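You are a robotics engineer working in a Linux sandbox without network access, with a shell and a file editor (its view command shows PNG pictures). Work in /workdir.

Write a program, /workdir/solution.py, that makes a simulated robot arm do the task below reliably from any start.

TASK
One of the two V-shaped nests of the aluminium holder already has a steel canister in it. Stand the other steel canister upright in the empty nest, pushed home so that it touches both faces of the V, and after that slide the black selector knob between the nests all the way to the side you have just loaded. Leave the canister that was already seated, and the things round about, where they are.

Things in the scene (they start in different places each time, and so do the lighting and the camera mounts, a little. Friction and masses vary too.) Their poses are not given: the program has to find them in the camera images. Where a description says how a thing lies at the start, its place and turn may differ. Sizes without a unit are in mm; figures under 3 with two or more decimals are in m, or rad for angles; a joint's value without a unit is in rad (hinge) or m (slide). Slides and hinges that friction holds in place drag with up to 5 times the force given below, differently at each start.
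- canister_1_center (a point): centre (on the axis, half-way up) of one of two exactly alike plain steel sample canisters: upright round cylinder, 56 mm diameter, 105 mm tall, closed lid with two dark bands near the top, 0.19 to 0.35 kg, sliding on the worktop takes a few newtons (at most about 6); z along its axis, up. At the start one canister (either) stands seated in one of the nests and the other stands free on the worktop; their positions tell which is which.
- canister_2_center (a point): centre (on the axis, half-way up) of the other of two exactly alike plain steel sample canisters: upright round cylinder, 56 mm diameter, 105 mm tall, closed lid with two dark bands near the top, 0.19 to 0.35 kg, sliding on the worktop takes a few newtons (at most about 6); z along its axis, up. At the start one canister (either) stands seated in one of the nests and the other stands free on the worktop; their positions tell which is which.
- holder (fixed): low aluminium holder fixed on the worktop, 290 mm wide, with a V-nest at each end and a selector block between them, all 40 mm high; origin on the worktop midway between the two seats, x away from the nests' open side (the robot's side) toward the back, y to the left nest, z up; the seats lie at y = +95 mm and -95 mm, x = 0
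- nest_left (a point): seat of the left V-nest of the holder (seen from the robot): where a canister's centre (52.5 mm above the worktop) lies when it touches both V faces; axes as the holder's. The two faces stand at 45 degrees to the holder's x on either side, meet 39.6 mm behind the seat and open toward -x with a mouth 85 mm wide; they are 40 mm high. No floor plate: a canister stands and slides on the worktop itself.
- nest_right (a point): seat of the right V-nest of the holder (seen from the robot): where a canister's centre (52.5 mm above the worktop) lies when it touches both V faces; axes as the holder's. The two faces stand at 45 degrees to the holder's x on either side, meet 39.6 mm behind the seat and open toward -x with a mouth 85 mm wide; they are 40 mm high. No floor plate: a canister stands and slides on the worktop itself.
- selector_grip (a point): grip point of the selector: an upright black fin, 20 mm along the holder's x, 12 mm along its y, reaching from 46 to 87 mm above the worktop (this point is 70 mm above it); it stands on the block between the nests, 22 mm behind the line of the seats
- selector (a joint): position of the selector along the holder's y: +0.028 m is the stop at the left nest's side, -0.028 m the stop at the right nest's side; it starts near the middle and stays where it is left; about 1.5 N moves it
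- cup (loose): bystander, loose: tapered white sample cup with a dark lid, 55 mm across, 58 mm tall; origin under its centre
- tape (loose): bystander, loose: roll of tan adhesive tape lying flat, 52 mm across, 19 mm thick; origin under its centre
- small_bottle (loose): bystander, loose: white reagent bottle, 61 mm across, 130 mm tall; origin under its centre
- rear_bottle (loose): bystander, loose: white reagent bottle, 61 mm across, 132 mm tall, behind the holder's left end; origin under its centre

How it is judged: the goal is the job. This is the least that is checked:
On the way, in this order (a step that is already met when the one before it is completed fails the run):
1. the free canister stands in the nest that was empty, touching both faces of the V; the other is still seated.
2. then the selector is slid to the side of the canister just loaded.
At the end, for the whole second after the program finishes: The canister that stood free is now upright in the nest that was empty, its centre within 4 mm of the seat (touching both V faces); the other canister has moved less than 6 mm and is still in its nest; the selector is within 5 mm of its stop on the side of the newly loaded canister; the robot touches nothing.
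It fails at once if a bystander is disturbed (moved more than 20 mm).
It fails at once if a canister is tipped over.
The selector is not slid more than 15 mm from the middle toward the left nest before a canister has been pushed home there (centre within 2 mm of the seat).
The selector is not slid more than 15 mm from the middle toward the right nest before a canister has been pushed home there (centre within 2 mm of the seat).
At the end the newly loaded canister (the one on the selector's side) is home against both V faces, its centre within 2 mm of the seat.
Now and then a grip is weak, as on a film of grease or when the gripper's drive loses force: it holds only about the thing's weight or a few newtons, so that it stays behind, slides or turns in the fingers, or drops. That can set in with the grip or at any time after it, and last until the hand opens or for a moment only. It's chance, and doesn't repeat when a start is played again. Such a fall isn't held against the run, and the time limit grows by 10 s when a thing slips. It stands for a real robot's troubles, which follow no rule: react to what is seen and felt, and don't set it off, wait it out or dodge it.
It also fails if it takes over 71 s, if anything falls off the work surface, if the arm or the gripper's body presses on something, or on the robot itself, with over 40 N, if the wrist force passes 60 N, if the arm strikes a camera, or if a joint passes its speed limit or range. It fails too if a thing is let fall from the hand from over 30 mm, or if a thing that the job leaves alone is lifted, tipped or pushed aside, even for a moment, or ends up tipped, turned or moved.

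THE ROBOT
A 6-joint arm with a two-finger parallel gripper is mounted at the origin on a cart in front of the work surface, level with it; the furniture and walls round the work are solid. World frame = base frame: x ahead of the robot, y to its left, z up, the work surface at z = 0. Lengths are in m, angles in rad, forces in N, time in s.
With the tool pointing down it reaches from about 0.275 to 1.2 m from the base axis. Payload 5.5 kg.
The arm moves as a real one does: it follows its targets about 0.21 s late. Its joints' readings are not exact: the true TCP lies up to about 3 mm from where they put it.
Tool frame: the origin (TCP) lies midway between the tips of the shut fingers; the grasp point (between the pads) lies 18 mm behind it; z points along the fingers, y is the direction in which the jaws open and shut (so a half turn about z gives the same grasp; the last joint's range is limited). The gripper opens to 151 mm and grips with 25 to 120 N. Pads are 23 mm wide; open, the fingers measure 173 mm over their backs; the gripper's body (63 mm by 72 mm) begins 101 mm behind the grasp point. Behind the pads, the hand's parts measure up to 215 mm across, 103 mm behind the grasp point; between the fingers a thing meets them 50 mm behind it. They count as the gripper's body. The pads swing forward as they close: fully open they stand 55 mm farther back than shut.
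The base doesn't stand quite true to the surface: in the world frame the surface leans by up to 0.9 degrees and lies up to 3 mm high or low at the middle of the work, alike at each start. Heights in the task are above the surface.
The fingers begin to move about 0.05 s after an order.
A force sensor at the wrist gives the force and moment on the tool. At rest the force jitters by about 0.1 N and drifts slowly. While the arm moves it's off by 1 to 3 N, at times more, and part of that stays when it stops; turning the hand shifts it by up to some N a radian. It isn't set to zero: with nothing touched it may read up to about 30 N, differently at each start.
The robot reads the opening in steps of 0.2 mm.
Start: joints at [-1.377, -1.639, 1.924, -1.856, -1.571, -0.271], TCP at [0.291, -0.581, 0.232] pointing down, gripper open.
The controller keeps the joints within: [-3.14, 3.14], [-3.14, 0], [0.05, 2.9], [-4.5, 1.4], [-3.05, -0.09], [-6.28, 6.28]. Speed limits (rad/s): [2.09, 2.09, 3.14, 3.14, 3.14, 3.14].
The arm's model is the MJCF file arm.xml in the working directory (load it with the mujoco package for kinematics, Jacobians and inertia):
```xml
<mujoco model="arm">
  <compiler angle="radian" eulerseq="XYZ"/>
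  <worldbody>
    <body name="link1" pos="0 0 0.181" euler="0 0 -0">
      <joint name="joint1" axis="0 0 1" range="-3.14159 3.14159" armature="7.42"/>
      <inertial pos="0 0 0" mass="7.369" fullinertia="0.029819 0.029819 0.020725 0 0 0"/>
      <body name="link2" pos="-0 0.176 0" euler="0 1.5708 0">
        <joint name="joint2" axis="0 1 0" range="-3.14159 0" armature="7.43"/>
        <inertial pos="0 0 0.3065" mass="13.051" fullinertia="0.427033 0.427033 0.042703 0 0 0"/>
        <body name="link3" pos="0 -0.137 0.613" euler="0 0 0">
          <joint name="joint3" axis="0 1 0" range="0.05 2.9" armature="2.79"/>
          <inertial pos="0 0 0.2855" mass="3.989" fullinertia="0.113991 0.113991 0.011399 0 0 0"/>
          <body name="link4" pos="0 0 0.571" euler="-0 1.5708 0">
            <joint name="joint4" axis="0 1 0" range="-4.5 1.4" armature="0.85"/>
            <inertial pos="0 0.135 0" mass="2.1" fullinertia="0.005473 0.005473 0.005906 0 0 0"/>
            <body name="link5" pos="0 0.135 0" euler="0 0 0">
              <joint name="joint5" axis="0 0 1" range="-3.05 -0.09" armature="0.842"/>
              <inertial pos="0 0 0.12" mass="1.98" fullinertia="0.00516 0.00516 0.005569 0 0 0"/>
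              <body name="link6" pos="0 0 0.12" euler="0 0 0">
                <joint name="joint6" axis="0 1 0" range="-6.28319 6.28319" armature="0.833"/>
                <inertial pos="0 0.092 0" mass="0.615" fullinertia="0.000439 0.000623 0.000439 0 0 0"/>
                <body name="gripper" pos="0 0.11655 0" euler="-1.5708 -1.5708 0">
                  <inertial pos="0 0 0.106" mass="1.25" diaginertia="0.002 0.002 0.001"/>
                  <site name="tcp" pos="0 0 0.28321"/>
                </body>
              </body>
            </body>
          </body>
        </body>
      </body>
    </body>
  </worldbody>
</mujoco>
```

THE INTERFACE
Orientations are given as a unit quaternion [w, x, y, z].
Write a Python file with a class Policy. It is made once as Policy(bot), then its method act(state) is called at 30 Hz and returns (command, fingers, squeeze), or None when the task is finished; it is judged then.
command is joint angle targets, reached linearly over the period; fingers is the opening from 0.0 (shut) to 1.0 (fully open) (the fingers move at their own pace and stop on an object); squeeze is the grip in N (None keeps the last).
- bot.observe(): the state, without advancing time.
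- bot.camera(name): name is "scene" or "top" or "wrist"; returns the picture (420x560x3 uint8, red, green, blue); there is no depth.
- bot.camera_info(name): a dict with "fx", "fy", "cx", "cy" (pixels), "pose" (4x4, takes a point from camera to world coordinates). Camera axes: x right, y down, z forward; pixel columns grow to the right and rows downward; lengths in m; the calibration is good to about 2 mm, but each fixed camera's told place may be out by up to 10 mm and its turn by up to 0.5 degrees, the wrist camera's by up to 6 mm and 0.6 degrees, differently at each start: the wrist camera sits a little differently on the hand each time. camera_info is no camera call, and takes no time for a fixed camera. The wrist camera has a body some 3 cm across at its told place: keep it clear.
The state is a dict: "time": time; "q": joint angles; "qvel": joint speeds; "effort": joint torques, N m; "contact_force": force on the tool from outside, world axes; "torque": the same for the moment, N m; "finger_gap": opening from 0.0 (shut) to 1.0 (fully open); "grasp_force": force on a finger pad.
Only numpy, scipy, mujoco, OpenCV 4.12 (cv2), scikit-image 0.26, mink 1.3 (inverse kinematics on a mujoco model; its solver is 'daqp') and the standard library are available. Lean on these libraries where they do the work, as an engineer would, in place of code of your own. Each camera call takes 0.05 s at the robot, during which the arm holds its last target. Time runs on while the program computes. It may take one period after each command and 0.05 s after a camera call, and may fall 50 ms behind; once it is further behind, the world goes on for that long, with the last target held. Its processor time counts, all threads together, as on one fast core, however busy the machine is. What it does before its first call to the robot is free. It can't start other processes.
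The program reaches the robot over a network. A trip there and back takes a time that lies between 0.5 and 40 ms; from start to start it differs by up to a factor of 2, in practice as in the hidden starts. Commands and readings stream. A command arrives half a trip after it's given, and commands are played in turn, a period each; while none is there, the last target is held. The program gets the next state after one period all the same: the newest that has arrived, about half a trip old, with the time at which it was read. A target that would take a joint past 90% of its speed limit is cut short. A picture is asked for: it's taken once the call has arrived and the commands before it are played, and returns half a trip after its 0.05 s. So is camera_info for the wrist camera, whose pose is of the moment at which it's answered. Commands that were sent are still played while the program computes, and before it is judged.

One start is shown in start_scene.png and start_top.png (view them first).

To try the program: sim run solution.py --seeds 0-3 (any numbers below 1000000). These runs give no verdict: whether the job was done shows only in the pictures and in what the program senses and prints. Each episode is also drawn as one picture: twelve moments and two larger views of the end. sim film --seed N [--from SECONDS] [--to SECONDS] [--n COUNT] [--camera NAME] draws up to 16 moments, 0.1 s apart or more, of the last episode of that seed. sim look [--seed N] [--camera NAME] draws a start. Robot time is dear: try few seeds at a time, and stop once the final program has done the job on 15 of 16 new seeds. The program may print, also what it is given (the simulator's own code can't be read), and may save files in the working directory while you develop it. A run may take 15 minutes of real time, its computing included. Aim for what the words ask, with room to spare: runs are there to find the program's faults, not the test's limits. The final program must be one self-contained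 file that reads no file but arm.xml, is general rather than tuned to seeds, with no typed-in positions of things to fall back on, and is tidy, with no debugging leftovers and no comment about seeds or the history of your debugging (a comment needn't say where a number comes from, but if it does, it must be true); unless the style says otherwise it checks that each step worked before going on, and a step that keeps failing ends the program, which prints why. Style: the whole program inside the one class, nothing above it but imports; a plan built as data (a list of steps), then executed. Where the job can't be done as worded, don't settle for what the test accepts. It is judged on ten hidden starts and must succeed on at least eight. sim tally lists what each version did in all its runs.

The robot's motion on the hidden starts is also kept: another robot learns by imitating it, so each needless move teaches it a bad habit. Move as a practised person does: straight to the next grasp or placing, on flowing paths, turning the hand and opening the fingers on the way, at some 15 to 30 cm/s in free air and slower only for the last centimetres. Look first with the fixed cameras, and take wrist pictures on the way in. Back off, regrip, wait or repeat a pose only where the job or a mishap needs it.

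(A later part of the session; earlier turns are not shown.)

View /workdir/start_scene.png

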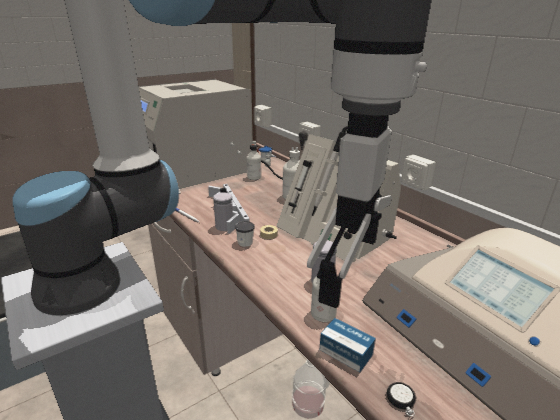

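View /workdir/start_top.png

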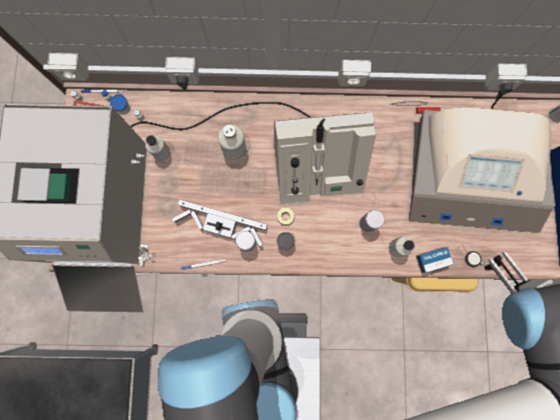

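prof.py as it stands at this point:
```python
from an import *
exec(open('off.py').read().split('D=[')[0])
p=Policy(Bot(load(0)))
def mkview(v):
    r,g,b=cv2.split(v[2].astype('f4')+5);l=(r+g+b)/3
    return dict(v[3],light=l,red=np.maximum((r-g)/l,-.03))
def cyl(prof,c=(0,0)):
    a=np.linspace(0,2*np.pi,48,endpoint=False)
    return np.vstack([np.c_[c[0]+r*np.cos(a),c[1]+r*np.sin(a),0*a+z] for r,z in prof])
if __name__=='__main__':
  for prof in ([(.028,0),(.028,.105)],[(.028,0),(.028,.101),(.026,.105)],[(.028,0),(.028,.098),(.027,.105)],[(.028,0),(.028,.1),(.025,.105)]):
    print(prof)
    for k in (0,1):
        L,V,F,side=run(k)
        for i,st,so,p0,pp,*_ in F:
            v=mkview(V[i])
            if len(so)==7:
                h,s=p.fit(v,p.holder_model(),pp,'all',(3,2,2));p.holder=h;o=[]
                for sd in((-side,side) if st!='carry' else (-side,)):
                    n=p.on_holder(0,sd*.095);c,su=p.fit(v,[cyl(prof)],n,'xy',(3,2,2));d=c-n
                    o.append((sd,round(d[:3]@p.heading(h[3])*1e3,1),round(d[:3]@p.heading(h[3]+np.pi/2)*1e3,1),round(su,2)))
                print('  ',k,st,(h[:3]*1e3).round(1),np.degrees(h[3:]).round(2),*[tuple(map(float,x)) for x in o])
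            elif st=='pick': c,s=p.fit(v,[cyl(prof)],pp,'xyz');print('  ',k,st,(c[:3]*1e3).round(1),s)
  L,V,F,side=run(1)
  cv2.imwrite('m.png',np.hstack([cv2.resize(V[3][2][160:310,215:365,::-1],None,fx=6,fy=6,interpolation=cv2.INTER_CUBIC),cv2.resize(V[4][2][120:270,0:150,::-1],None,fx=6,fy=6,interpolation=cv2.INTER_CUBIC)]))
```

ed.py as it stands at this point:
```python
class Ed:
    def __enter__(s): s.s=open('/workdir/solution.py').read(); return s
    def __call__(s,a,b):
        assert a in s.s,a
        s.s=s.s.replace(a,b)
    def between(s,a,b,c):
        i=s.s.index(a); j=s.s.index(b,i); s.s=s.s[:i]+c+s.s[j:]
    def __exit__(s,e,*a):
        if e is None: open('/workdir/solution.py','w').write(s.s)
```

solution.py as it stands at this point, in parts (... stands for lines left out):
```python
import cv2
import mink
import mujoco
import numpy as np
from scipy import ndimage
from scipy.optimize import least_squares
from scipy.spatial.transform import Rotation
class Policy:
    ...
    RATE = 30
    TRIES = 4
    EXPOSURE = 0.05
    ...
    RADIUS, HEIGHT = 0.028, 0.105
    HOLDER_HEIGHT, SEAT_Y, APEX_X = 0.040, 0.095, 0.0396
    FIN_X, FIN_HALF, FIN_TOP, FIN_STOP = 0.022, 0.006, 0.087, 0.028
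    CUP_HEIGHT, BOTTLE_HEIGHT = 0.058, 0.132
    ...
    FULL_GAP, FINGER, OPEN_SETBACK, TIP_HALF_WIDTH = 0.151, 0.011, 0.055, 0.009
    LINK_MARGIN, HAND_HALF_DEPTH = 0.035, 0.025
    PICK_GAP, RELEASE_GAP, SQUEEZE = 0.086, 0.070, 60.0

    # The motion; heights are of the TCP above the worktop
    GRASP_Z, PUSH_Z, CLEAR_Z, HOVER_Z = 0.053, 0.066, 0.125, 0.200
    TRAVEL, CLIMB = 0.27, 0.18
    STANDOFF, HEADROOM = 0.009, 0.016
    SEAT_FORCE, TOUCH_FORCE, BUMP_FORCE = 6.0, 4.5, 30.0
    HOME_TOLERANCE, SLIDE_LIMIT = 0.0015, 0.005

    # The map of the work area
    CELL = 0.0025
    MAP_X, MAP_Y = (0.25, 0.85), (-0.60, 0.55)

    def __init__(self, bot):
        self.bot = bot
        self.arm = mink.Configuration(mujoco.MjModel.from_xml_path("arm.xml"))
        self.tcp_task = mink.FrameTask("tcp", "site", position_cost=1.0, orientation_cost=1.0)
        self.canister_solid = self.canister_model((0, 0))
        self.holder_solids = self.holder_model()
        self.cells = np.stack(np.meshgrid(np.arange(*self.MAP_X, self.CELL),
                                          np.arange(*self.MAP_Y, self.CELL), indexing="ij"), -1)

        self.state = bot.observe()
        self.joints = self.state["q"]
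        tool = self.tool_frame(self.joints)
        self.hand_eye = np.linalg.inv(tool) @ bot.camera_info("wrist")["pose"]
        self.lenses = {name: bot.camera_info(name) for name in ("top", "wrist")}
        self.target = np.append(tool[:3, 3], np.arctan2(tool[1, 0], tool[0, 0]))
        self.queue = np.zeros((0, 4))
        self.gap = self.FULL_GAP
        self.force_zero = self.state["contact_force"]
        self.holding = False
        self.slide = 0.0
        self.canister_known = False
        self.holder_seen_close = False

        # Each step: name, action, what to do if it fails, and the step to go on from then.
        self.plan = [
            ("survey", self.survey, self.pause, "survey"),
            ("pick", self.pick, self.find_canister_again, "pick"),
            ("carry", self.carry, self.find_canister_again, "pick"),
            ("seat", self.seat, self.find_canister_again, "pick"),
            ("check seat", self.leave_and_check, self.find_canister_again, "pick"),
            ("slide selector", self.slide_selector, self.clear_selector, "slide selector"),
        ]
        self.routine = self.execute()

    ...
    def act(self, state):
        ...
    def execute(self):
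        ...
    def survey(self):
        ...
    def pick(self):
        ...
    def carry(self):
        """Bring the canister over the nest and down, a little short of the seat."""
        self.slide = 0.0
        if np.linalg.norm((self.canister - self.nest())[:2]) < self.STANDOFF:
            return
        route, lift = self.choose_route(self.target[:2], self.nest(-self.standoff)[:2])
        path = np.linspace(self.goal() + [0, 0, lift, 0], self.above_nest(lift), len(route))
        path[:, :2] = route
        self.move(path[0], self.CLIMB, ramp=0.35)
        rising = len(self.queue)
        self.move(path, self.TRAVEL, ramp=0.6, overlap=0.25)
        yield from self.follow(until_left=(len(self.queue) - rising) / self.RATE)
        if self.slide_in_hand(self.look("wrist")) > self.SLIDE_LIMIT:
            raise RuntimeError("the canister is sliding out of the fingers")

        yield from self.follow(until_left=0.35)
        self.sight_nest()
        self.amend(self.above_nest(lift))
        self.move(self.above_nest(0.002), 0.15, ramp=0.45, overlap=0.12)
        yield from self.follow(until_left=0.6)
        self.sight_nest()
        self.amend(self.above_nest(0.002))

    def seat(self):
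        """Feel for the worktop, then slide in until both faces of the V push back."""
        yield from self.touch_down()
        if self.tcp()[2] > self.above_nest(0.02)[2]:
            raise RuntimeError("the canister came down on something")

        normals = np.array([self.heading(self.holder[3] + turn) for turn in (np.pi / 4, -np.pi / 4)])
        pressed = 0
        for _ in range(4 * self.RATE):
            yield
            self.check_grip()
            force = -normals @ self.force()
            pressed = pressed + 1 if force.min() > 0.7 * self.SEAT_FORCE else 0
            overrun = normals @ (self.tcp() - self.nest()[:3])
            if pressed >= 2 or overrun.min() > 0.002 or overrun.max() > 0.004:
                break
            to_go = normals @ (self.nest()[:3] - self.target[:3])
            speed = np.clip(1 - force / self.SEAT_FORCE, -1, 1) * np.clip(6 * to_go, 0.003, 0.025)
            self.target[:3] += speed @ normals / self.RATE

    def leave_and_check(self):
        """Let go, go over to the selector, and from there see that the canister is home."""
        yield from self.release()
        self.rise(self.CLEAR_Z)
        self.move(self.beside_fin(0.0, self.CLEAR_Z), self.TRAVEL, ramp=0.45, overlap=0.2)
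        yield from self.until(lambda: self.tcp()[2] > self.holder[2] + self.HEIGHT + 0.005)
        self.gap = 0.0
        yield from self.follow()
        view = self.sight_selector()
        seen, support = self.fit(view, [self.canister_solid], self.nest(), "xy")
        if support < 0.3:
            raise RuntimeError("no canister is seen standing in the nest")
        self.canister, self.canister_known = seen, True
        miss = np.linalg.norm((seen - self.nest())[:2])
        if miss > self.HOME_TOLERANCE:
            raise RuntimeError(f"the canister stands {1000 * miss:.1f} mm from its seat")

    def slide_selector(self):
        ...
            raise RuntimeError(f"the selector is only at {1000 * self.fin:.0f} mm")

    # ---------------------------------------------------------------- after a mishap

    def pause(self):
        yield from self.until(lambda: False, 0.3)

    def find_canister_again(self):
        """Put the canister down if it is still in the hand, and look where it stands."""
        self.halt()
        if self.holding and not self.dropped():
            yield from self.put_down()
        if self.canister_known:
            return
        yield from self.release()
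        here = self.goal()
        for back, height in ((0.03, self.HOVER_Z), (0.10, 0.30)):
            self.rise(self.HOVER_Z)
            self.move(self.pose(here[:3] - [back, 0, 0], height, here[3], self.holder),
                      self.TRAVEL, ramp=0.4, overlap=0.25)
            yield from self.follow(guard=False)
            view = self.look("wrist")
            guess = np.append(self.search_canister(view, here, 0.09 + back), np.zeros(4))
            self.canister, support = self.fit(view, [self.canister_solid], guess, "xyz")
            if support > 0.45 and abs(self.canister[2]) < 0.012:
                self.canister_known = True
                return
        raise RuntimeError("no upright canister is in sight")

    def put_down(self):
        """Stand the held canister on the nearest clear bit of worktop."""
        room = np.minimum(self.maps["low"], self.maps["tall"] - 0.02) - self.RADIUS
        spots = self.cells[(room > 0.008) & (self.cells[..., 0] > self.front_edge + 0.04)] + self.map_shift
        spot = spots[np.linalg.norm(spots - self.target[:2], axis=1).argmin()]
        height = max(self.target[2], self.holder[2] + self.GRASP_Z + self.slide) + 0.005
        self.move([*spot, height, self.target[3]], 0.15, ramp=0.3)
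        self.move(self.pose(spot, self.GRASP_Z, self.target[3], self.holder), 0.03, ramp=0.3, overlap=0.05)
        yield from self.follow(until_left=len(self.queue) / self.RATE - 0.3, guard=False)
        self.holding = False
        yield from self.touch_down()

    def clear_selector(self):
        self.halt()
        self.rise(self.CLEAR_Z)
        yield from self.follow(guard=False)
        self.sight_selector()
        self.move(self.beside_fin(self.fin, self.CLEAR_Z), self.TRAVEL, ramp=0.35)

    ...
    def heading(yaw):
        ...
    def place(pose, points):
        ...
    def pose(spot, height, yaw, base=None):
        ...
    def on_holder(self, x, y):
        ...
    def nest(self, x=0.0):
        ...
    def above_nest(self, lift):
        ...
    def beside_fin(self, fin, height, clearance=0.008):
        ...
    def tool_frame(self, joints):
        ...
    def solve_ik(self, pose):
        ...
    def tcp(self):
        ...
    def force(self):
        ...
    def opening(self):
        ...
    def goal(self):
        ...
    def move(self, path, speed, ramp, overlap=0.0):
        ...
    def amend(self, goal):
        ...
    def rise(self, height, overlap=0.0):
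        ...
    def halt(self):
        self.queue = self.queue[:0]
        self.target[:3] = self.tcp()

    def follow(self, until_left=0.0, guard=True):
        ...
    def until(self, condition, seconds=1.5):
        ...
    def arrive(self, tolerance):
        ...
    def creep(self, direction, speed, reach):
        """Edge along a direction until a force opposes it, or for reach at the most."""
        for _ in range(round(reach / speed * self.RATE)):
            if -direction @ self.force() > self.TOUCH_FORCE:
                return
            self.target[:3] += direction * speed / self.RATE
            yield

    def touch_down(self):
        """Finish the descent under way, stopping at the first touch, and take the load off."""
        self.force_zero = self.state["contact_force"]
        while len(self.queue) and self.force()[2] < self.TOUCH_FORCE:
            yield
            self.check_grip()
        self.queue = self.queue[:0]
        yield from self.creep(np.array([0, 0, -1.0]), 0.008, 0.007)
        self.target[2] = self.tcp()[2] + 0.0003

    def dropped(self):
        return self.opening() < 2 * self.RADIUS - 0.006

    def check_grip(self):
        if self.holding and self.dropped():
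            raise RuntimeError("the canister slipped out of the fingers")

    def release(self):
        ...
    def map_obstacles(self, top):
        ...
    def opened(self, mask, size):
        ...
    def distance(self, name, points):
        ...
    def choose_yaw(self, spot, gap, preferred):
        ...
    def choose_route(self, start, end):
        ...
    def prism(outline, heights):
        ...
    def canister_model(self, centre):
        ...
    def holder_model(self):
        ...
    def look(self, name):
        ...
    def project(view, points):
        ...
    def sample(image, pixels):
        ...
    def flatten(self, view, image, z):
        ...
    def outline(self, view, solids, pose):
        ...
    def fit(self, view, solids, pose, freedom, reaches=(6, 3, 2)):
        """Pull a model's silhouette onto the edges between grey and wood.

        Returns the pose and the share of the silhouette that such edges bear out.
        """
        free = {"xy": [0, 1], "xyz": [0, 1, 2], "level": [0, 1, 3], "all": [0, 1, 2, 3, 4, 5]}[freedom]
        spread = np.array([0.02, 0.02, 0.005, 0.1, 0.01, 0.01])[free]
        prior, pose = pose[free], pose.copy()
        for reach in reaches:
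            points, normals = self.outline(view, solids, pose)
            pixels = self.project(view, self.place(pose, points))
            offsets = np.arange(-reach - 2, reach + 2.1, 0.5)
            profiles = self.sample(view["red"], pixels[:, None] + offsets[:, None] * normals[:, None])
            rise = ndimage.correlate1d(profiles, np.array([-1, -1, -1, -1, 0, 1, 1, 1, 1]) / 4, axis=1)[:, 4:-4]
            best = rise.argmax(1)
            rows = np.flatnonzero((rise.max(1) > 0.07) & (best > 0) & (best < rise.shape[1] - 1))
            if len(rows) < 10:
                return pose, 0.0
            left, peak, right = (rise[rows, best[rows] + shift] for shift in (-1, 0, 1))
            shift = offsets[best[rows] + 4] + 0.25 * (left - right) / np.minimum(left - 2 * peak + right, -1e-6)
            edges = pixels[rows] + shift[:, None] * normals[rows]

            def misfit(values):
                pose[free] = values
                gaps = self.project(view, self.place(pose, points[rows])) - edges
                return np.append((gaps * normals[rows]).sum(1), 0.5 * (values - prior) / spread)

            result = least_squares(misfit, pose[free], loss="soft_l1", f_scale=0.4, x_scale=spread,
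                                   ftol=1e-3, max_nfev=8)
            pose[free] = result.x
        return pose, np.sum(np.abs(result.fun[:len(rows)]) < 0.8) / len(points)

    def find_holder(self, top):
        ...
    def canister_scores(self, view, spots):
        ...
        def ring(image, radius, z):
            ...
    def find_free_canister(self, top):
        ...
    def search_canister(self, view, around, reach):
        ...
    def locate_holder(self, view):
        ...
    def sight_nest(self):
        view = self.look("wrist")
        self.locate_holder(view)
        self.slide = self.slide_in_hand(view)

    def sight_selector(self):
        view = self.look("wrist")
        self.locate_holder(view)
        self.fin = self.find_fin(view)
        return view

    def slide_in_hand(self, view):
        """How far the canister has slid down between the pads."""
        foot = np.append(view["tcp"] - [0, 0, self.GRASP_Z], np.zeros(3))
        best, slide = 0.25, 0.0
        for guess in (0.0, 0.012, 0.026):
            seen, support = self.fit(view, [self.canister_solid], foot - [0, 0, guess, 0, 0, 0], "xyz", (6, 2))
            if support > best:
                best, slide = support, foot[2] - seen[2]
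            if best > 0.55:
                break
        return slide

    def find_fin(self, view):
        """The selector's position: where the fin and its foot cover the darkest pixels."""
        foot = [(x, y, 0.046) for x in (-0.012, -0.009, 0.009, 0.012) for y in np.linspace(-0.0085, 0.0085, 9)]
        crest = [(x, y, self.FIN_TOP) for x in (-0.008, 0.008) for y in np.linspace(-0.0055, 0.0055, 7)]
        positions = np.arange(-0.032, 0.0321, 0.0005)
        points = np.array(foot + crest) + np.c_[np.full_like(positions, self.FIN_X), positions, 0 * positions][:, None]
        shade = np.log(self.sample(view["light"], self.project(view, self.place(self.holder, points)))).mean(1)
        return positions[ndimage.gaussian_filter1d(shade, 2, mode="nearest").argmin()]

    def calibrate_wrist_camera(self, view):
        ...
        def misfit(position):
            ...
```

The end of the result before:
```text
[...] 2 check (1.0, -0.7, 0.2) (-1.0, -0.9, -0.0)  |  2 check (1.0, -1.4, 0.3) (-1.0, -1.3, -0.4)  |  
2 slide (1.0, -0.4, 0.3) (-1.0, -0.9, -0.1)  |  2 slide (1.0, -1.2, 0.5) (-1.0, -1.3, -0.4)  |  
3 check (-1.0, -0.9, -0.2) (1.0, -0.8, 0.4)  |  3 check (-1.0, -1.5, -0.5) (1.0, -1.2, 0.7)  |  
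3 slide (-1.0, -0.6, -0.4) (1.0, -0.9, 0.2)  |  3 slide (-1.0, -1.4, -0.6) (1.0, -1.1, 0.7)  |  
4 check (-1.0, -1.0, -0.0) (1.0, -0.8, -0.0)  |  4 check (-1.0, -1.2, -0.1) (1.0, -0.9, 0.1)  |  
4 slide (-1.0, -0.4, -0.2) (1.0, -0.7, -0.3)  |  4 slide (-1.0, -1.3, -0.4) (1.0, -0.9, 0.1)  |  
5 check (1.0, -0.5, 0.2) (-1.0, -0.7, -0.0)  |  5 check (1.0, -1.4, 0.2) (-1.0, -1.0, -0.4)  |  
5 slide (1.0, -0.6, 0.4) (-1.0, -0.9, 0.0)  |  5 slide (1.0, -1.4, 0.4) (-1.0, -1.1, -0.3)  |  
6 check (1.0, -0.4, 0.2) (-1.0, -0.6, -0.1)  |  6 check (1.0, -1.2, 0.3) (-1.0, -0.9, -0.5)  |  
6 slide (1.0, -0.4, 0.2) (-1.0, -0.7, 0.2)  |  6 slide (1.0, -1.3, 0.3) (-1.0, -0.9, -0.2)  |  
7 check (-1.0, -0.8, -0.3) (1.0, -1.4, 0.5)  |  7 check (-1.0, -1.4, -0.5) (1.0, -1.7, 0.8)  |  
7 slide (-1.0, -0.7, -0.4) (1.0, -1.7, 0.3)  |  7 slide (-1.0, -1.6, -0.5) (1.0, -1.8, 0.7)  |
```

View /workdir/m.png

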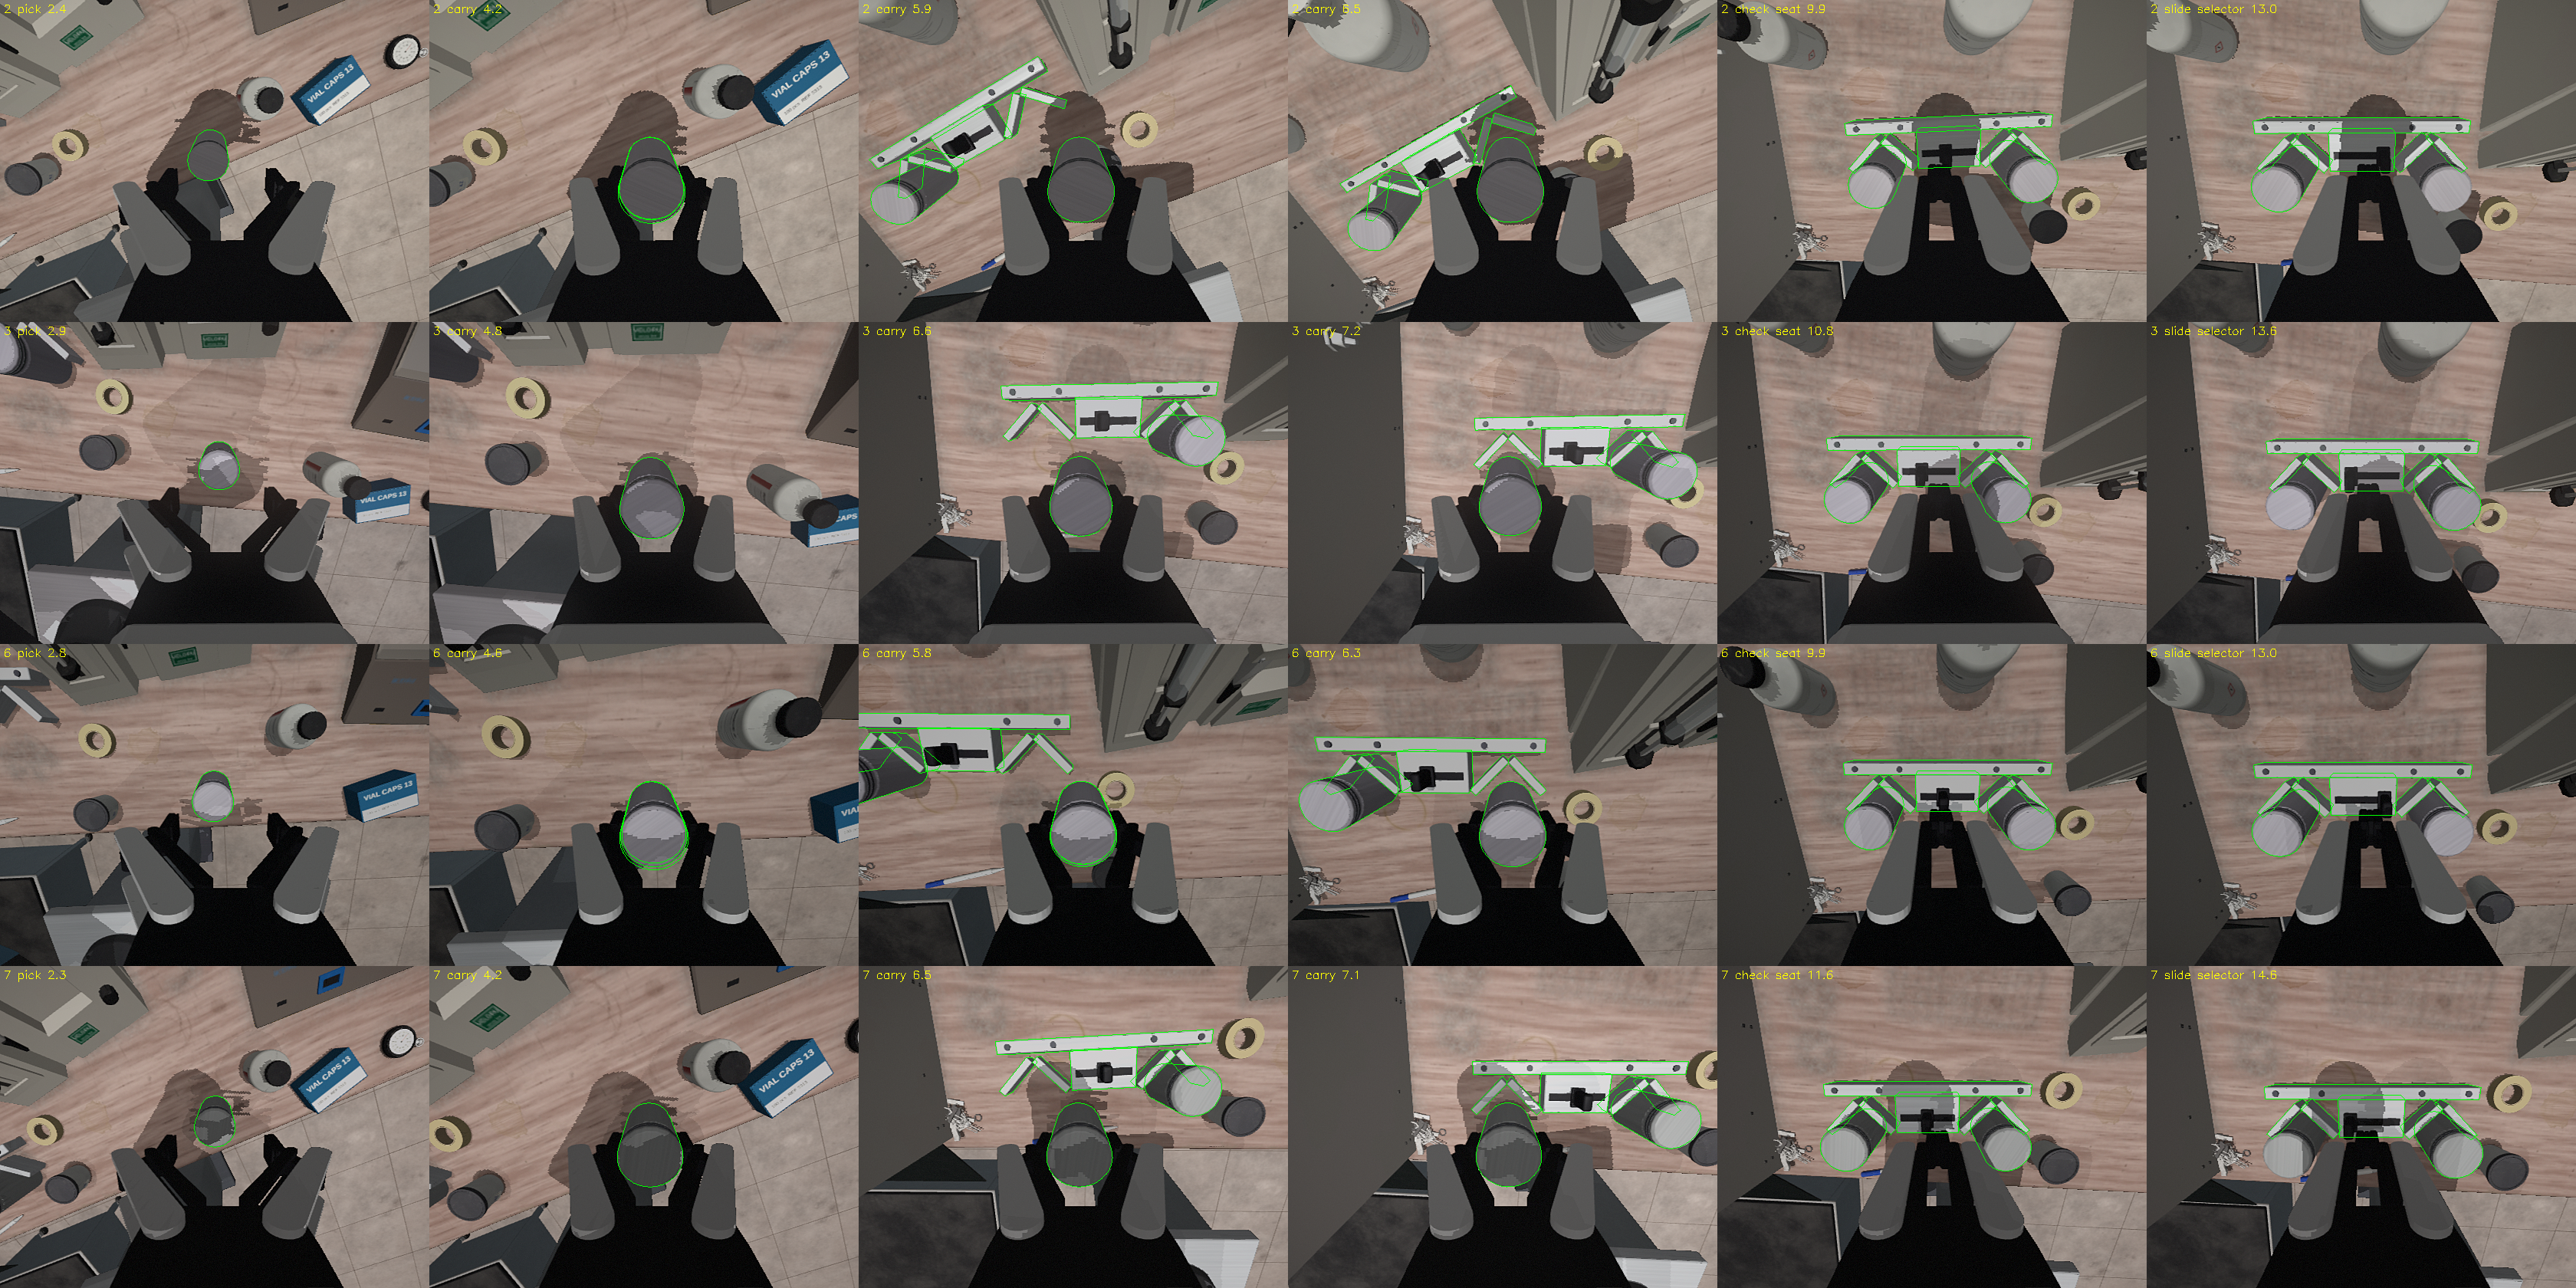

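```bash
cd /workdir; python - <<'E'
from prof import *
for k in range(0,8):
    L,V,F,side=run(k)
    for w in V:
        if w[0] in('carry','seat'):
            v=mkview(w); tool=v['pose']@np.linalg.inv(w[5]); foot=np.r_[tool[:3,3]-[0,0,.053],0,0,0]
            seen,su=p.fit(v,[p.canister_solid],foot,'xyz',(6,2))
            a=np.arctan2(tool[1,0],tool[0,0])+np.linspace(-.6,.6,15)
            o=[]
            front=seen[:3]+.028*tool[:3,0]; ray=front-v['pose'][:3,3]; ray/=-ray[2]
            S=np.arange(-.02,.045,.0005)
            for bands in([.090,.096],[.093]):
              arc=p.prism(.028*np.c_[np.cos(a),np.sin(a)],bands)
              pts=seen[:3]+(S-(foot[2]-seen[2]))[:,None,None]*ray+arc
              sh=np.log(p.sample(v['light'],p.project(v,pts))).mean(1)
              from scipy import ndimage as N
              d=N.gaussian_filter1d(sh,3,mode='nearest')-N.median_filter(sh,50,mode='nearest')
              o+=[S[d.argmin()]*1e3,d.min(),d[abs(S-S[d.argmin()])>.01].min()]
            print(k,round(w[4],1),f'sil {(foot[2]-seen[2])*1e3:.1f} sup {su:.2f}',np.round(o,2))
R=[]
for k in range(2,8):
    L,V,F,side=run(k);i,st,so,p0,pp,*_=F[-1];v=V[-1]
    X,Y=np.meshgrid(np.arange(.05,-.005,-.0002),np.arange(.05,-.05,-.0002),indexing='ij')
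    uv=proj(v[3],P.place(pp,np.stack([X,Y,0*X+.046],-1))).astype('f4');im=cv2.remap(v[2][...,::-1],uv,None,cv2.INTER_CUBIC)
    for y in(.028-.009,.028+.009): cv2.line(im,(int(250-side*y/.0002),0),(int(250-side*y/.0002),60),(0,255,0))
    R.append(im)
sheet(R)
E
```

View /workdir/m.png

View /workdir/pics/film_17_5.png

```text
0 7.0 sil -5.8 sup 0.68 [  0.5   -0.06  -0.05 -10.    -0.16  -0.02]
0 7.7 sil -5.9 sup 0.69 [ -2.    -0.08  -0.01 -11.5   -0.19  -0.02]
1 6.2 sil -6.9 sup 0.75 [-14.    -0.12  -0.03  -7.    -0.05  -0.01]
1 6.7 sil -6.7 sup 0.72 [-13.5   -0.17  -0.04  -6.    -0.12  -0.01]
2 4.2 sil -3.1 sup 0.44 [-13.    -0.2   -0.03  -6.    -0.07  -0.01]
2 5.9 sil -1.5 sup 0.60 [-16.    -0.08  -0.04  -9.5   -0.09  -0.02]
2 6.5 sil -1.1 sup 0.69 [-14.5   -0.15  -0.03  -7.5   -0.06  -0.02]
3 4.8 sil -0.4 sup 0.56 [ -7.    -0.09  -0.02 -14.    -0.1   -0.04]
3 6.6 sil 4.7 sup 0.69 [-0.5  -0.08 -0.02 -6.5  -0.12 -0.03]
3 7.2 sil 5.6 sup 0.79 [-1.   -0.09 -0.02 -7.5  -0.11 -0.04]
4 5.1 sil 1.1 sup 0.57 [-1.5  -0.04 -0.03 -3.5  -0.09 -0.03]
4 7.6 sil 0.3 sup 0.64 [ 0.   -0.09 -0.03 -5.5  -0.08 -0.02]
4 8.2 sil 0.1 sup 0.57 [-1.   -0.09 -0.03 -6.5  -0.08 -0.02]
5 4.9 sil 0.2 sup 0.57 [-11.5   -0.24  -0.08  -4.    -0.12  -0.01]
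5 6.3 sil -0.3 sup 0.59 [-12.5   -0.24  -0.07  -4.5   -0.13  -0.01]
5 6.8 sil 0.2 sup 0.73 [-11.    -0.23  -0.07  -3.    -0.13  -0.04]
6 4.6 sil -5.9 sup 0.39 [ -4.    -0.21  -0.07 -11.5   -0.24  -0.11]
6 5.8 sil -0.1 sup 0.49 [ -8.5   -0.17  -0.04 -15.    -0.22  -0.03]
6 6.3 sil 0.2 sup 0.73 [ -6.    -0.23  -0.07 -14.    -0.24  -0.13]
7 4.2 sil 0.8 sup 0.59 [ -8.5   -0.2   -0.03 -16.    -0.17  -0.11]
7 6.5 sil 0.7 sup 0.70 [ -9.5   -0.18  -0.02 -15.5   -0.12  -0.06]
7 7.1 sil 0.9 sup 0.67 [ -9.    -0.16  -0.01 -15.    -0.11  -0.04]
```

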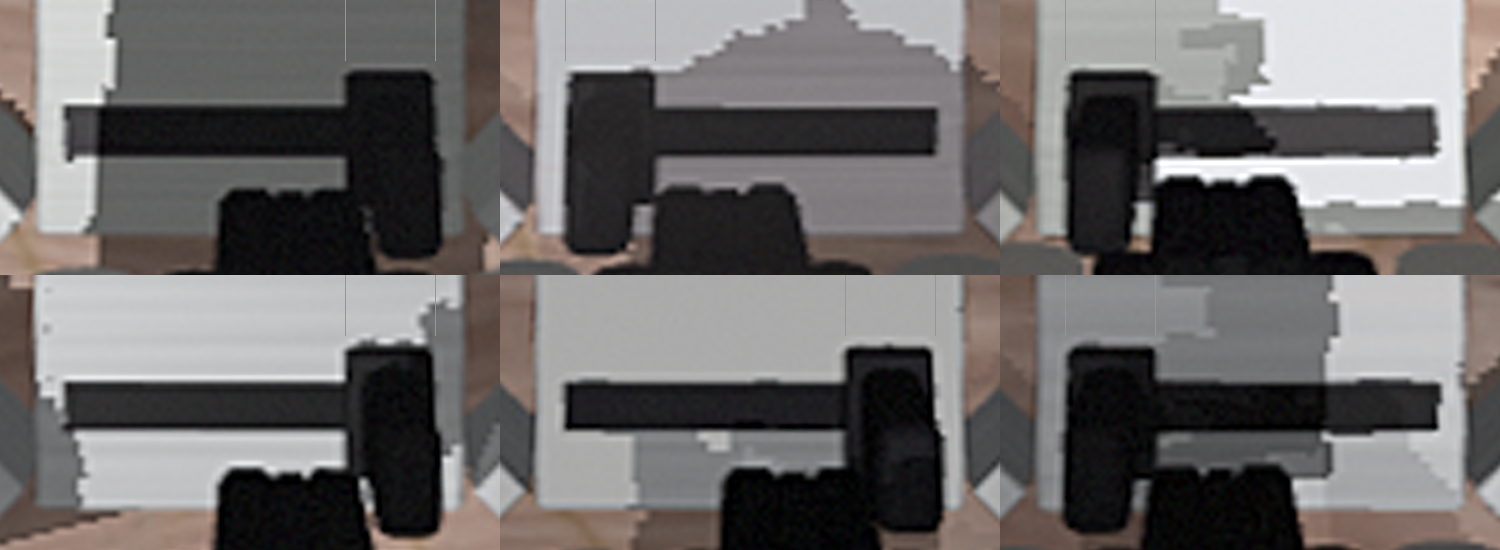

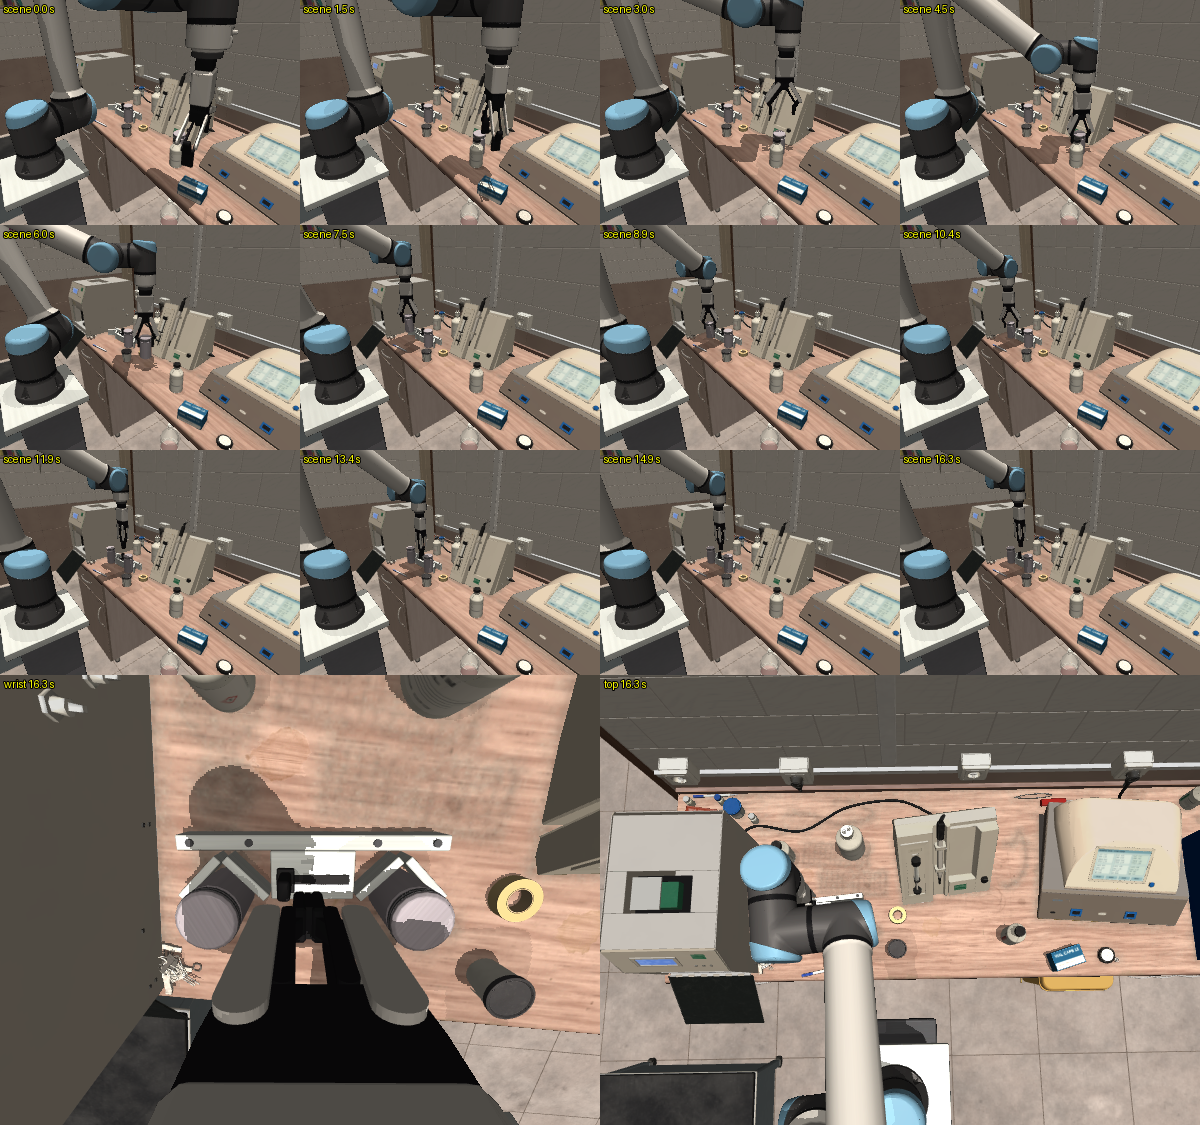

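```bash
cd /workdir; python - <<'E'
from ed import Ed
with Ed() as r:
    r("rise.max(1) > 0.07","rise.max(1) > 0.055")
    r.between("    def slide_in_hand(","    def find_fin(",'''    def measure_slide(self, view):
        """How far the canister has slid down between the pads; kept as it was if not seen well."""
        foot = np.append(view["tcp"] - [0, 0, self.GRASP_Z], np.zeros(3))
        for guess in (0.0, 0.012, 0.026):
            seen, support = self.fit(view, [self.canister_solid], foot - [0, 0, guess, 0, 0, 0], "xyz", (6, 2))
            if support > 0.56:
                self.slide = max(foot[2] - seen[2], -0.002)
                return

''')
    r("self.slide = self.slide_in_hand(view)","self.measure_slide(view)")
    r('''        if self.slide_in_hand(self.look("wrist")) > self.SLIDE_LIMIT:
            raise RuntimeError("the canister is sliding out of the fingers")

        yield from self.follow(until_left=0.35)
''','''        self.measure_slide(self.look("wrist"))
        if self.slide > self.SLIDE_LIMIT:
            raise RuntimeError("the canister is sliding out of the fingers")

        for _ in self.follow(until_left=0.35):
            if self.state["grasp_force"] < 0.5 * self.SQUEEZE:
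                self.measure_slide(self.look("wrist"))
                self.amend(self.above_nest(lift))
            yield
''')
    r("self.above_nest(0.002)","self.above_nest(self.LANDING)")
    r("STANDOFF, HEADROOM = 0.009, 0.016","STANDOFF, HEADROOM, LANDING = 0.009, 0.016, 0.0035")
    r("0.0015, 0.005","0.0015, 0.006")
    r("for x in (-0.012, -0.009, 0.009, 0.012)","for x in (0.008, 0.011)")
    r("for x in (-0.008, 0.008) for y in np.linspace(-0.0055","for x in (0.004, 0.008) for y in np.linspace(-0.0055")
    r.between("    def touch_down(","    def dropped(",'''    def touch_down(self):
        """Finish the descent under way, stopping at the first touch, and take the load off."""
        self.force_zero = self.state["contact_force"]
        while len(self.queue) and self.force()[2] < self.TOUCH_FORCE:
            yield
            self.check_grip()
        self.queue = self.queue[:0]
        if self.force()[2] < self.TOUCH_FORCE:
            self.force_zero = self.state["contact_force"]
            yield from self.creep(np.array([0, 0, -1.0]), 0.008, 2.5 * self.LANDING + self.slide)
        self.target[2] = self.tcp()[2] + 0.00025 + np.clip(self.force()[2], 0, 20) / self.STIFFNESS

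''')
    r("    PICK_GAP,","    STIFFNESS = 60000.0\n    PICK_GAP,")
    r.between("    def find_canister_again(","    def clear_selector(",'''    def find_canister_again(self):
        """Put the canister down if it is still in the hand, and look where it stands."""
        self.halt()
        if self.holding and not self.dropped():
            yield from self.put_down()
        if self.canister_known:
            return
        here = self.tcp()
        yield from self.release()
        for back, height in ((0.03, self.HOVER_Z), (0.10, 0.30)):
            self.rise(self.HOVER_Z)
            self.move(self.pose(here - [back, 0, 0], height, self.target[3], self.holder),
                      self.TRAVEL, ramp=0.4, overlap=0.4)
            yield from self.follow(guard=False)
            view = self.look("wrist")
            guess = np.append(self.search_canister(view, here, 0.09 + back), np.zeros(4))
            self.canister, support = self.fit(view, [self.canister_solid], guess, "xyz")
            if support > 0.45 and abs(self.canister[2]) < 0.012:
                return
        raise RuntimeError("no upright canister is in sight")

    def put_down(self):
        """Stand the held canister on the nearest clear bit of worktop."""
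        room = np.minimum(self.maps["low"], self.maps["tall"] - 0.02) - self.RADIUS
        spots = self.cells[(room > 0.008) & (self.cells[..., 0] > self.front_edge + 0.04)] + self.map_shift
        spot = spots[np.linalg.norm(spots - self.tcp()[:2], axis=1).argmin()]
        self.move([*spot, self.target[2] + 0.003, self.target[3]], 0.15, ramp=0.25)
        yield from self.follow(guard=False)
        self.holding = False
        self.measure_slide(self.look("wrist"))
        self.move(self.pose(spot, self.GRASP_Z + self.slide + self.LANDING, self.target[3], self.holder), 0.1, ramp=0.3)
        yield from self.touch_down()

''')
    r('''        self.queue = self.queue[:0]
        self.target[:3] = self.tcp()
''','''        """Drop the queued strokes, and stop pressing if the hand is against something."""
        self.queue = self.queue[:0]
        if np.linalg.norm(self.force()) > self.BUMP_FORCE / 2:
            self.target[:3] = self.tcp()
''')
    r('''        self.holding = False
        self.gap = max(self.gap, self.RELEASE_GAP)
        yield from self.until(lambda: self.opening() > 2 * self.RADIUS + 0.006)''','''        self.holding = False
        self.gap = max(self.gap, self.RELEASE_GAP)
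        yield from self.until(lambda: self.dropped() or self.opening() > 2 * self.RADIUS + 0.006)''')
    r('''            if pressed >= 2 or overrun.min() > 0.002 or overrun.max() > 0.004:
                break
''','''            self.felt_home = pressed >= 2
            if self.felt_home or overrun.min() > 0.002 or overrun.max() > 0.004:
                break
''')
    r("        if miss > self.HOME_TOLERANCE:","        if miss > (self.HOME_IF_FELT if self.felt_home else self.HOME_IF_ONLY_SEEN):")
    r("HOME_TOLERANCE, SLIDE_LIMIT = 0.0015, 0.006","HOME_IF_FELT, HOME_IF_ONLY_SEEN, SLIDE_LIMIT = 0.0016, 0.0012, 0.006")
E
python - <<'E'
from prof import *
for k in range(0,8):
    L,V,F,side=run(k);o=[]
    for w in V:
        if w[0] in('carry','seat'):
            v=mkview(w); tool=v['pose']@np.linalg.inv(w[5]); foot=np.r_[tool[:3,3]-[0,0,.053],0,0,0]
            for g in(0,.012):
                seen,su=p.fit(v,[p.canister_solid],foot-[0,0,g,0,0,0],'xyz',(6,2)); o.append(f'{(foot[2]-seen[2])*1e3:.1f}/{su:.2f}')
    f=[]
    for i,st,so,p0,pp,*_ in F:
        if len(so)==7 and st!='carry': p.holder=pp; f.append(round(p.find_fin(mkview(V[i]))*1e3,1))
    print(k,o,*f)
E
cat > inj_tail.py <<'E'

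Dbg=Policy
class Policy(Dbg):
    def act(s,st):
        o=super().act(st)
        if not hasattr(s,'t0') and s.step=='carry': s.t0=st['time']
        if o and hasattr(s,'t0') and AT<st['time']-s.t0<AT+DUR: return o[0],0.385,o[2]
        return o
E
inj(){ (cat solution.py dbg_tail.py inj_tail.py; echo "AT,DUR=$2,$3") > inj.py; sim run inj.py --seeds $1; }
inj 8 0.0 0.75; inj 9 1.3 0.35; inj 10 1.8 0.35
```

```text
0 ['-5.9/0.69', '3.7/0.46', '-6.0/0.73', '1.9/0.43'] 3.0 26.0
1 ['-7.0/0.78', '-3.4/0.49', '-6.7/0.81', '-3.7/0.45'] -2.5 -2.5 -26.5
2 ['-2.9/0.40', '4.2/0.47', '-1.5/0.60', '4.7/0.33', '-1.1/0.69', '3.6/0.46'] 5.5 -26.5
3 ['-0.4/0.62', '3.8/0.48', '4.2/0.73', '5.0/0.76', '5.5/0.85', '5.8/0.79'] 8.5 26.0
4 ['0.8/0.55', '5.6/0.44', '0.1/0.63', '7.6/0.42', '0.1/0.57', '2.8/0.32'] -10.0 26.5
5 ['0.2/0.55', '7.0/0.45', '-0.4/0.62', '5.8/0.45', '0.1/0.74', '6.2/0.45'] -1.0 -27.0
6 ['-0.0/0.66', '0.3/0.65', '-0.2/0.52', '4.7/0.38', '0.1/0.76', '0.3/0.68'] 7.5 -26.0
7 ['0.3/0.58', '2.4/0.51', '0.7/0.71', '2.5/0.48', '0.9/0.71', '0.2/0.62'] -1.0 26.0
seed 8: ran (6.13 s, 0.23 s of it while the program computed)
  peaks (forces smoothed over 0.04 s; joint_speed as a share of its limit): {'wrist_N': 12.91, 'joint_speed': 0.19}
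  printed:
    4.6 s: 'carry' failed: the canister is sliding out of the fingers
    Stopping, no recovery from 'carry': the canister slipped out of the fingers
    survey@0.0 pick@0.4 carry@3.9 side 1 fin 9 miss [-105.37 -482.39]
    log 8
seed 8 drawn, picture: /workdir/pics/film_18_8.png
1 run
seed 9: ran (9.12 s, 0.34 s of it while the program computed)
  peaks (forces smoothed over 0.04 s; joint_speed as a share of its limit): {'wrist_N': 12.01, 'joint_speed': 0.25}
  printed:
    5.9 s: 'carry' failed: the canister slipped out of the fingers
    Stopping, no recovery from 'carry': no upright canister is in sight
    survey@0.0 pick@0.4 carry@4.0 side -1 fin 9 miss [ -72.36 -205.39]
    log 9
seed 9 drawn, picture: /workdir/pics/film_19_9.png
1 run
seed 10: ran (18.75 s, 0.2 s of it while the program computed)
  peaks (forces smoothed over 0.04 s; joint_speed as a share of its limit): {'wrist_N': 17.77, 'joint_speed': 0.36}
  printed:
    4.4 s: 'carry' failed: the canister slipped out of the fingers
    Done: the canister is home and the selector is on its side.
    survey@0.0 pick@0.4 carry@3.7 pick@5.2 carry@7.2 seat@11.1 check seat@13.1 slide selector@14.7 side 1 fin 0.0265 miss [-0.2   0.57]
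    log 10
seed 10 drawn, picture: /workdir/pics/film_20_10.png
1 run
```

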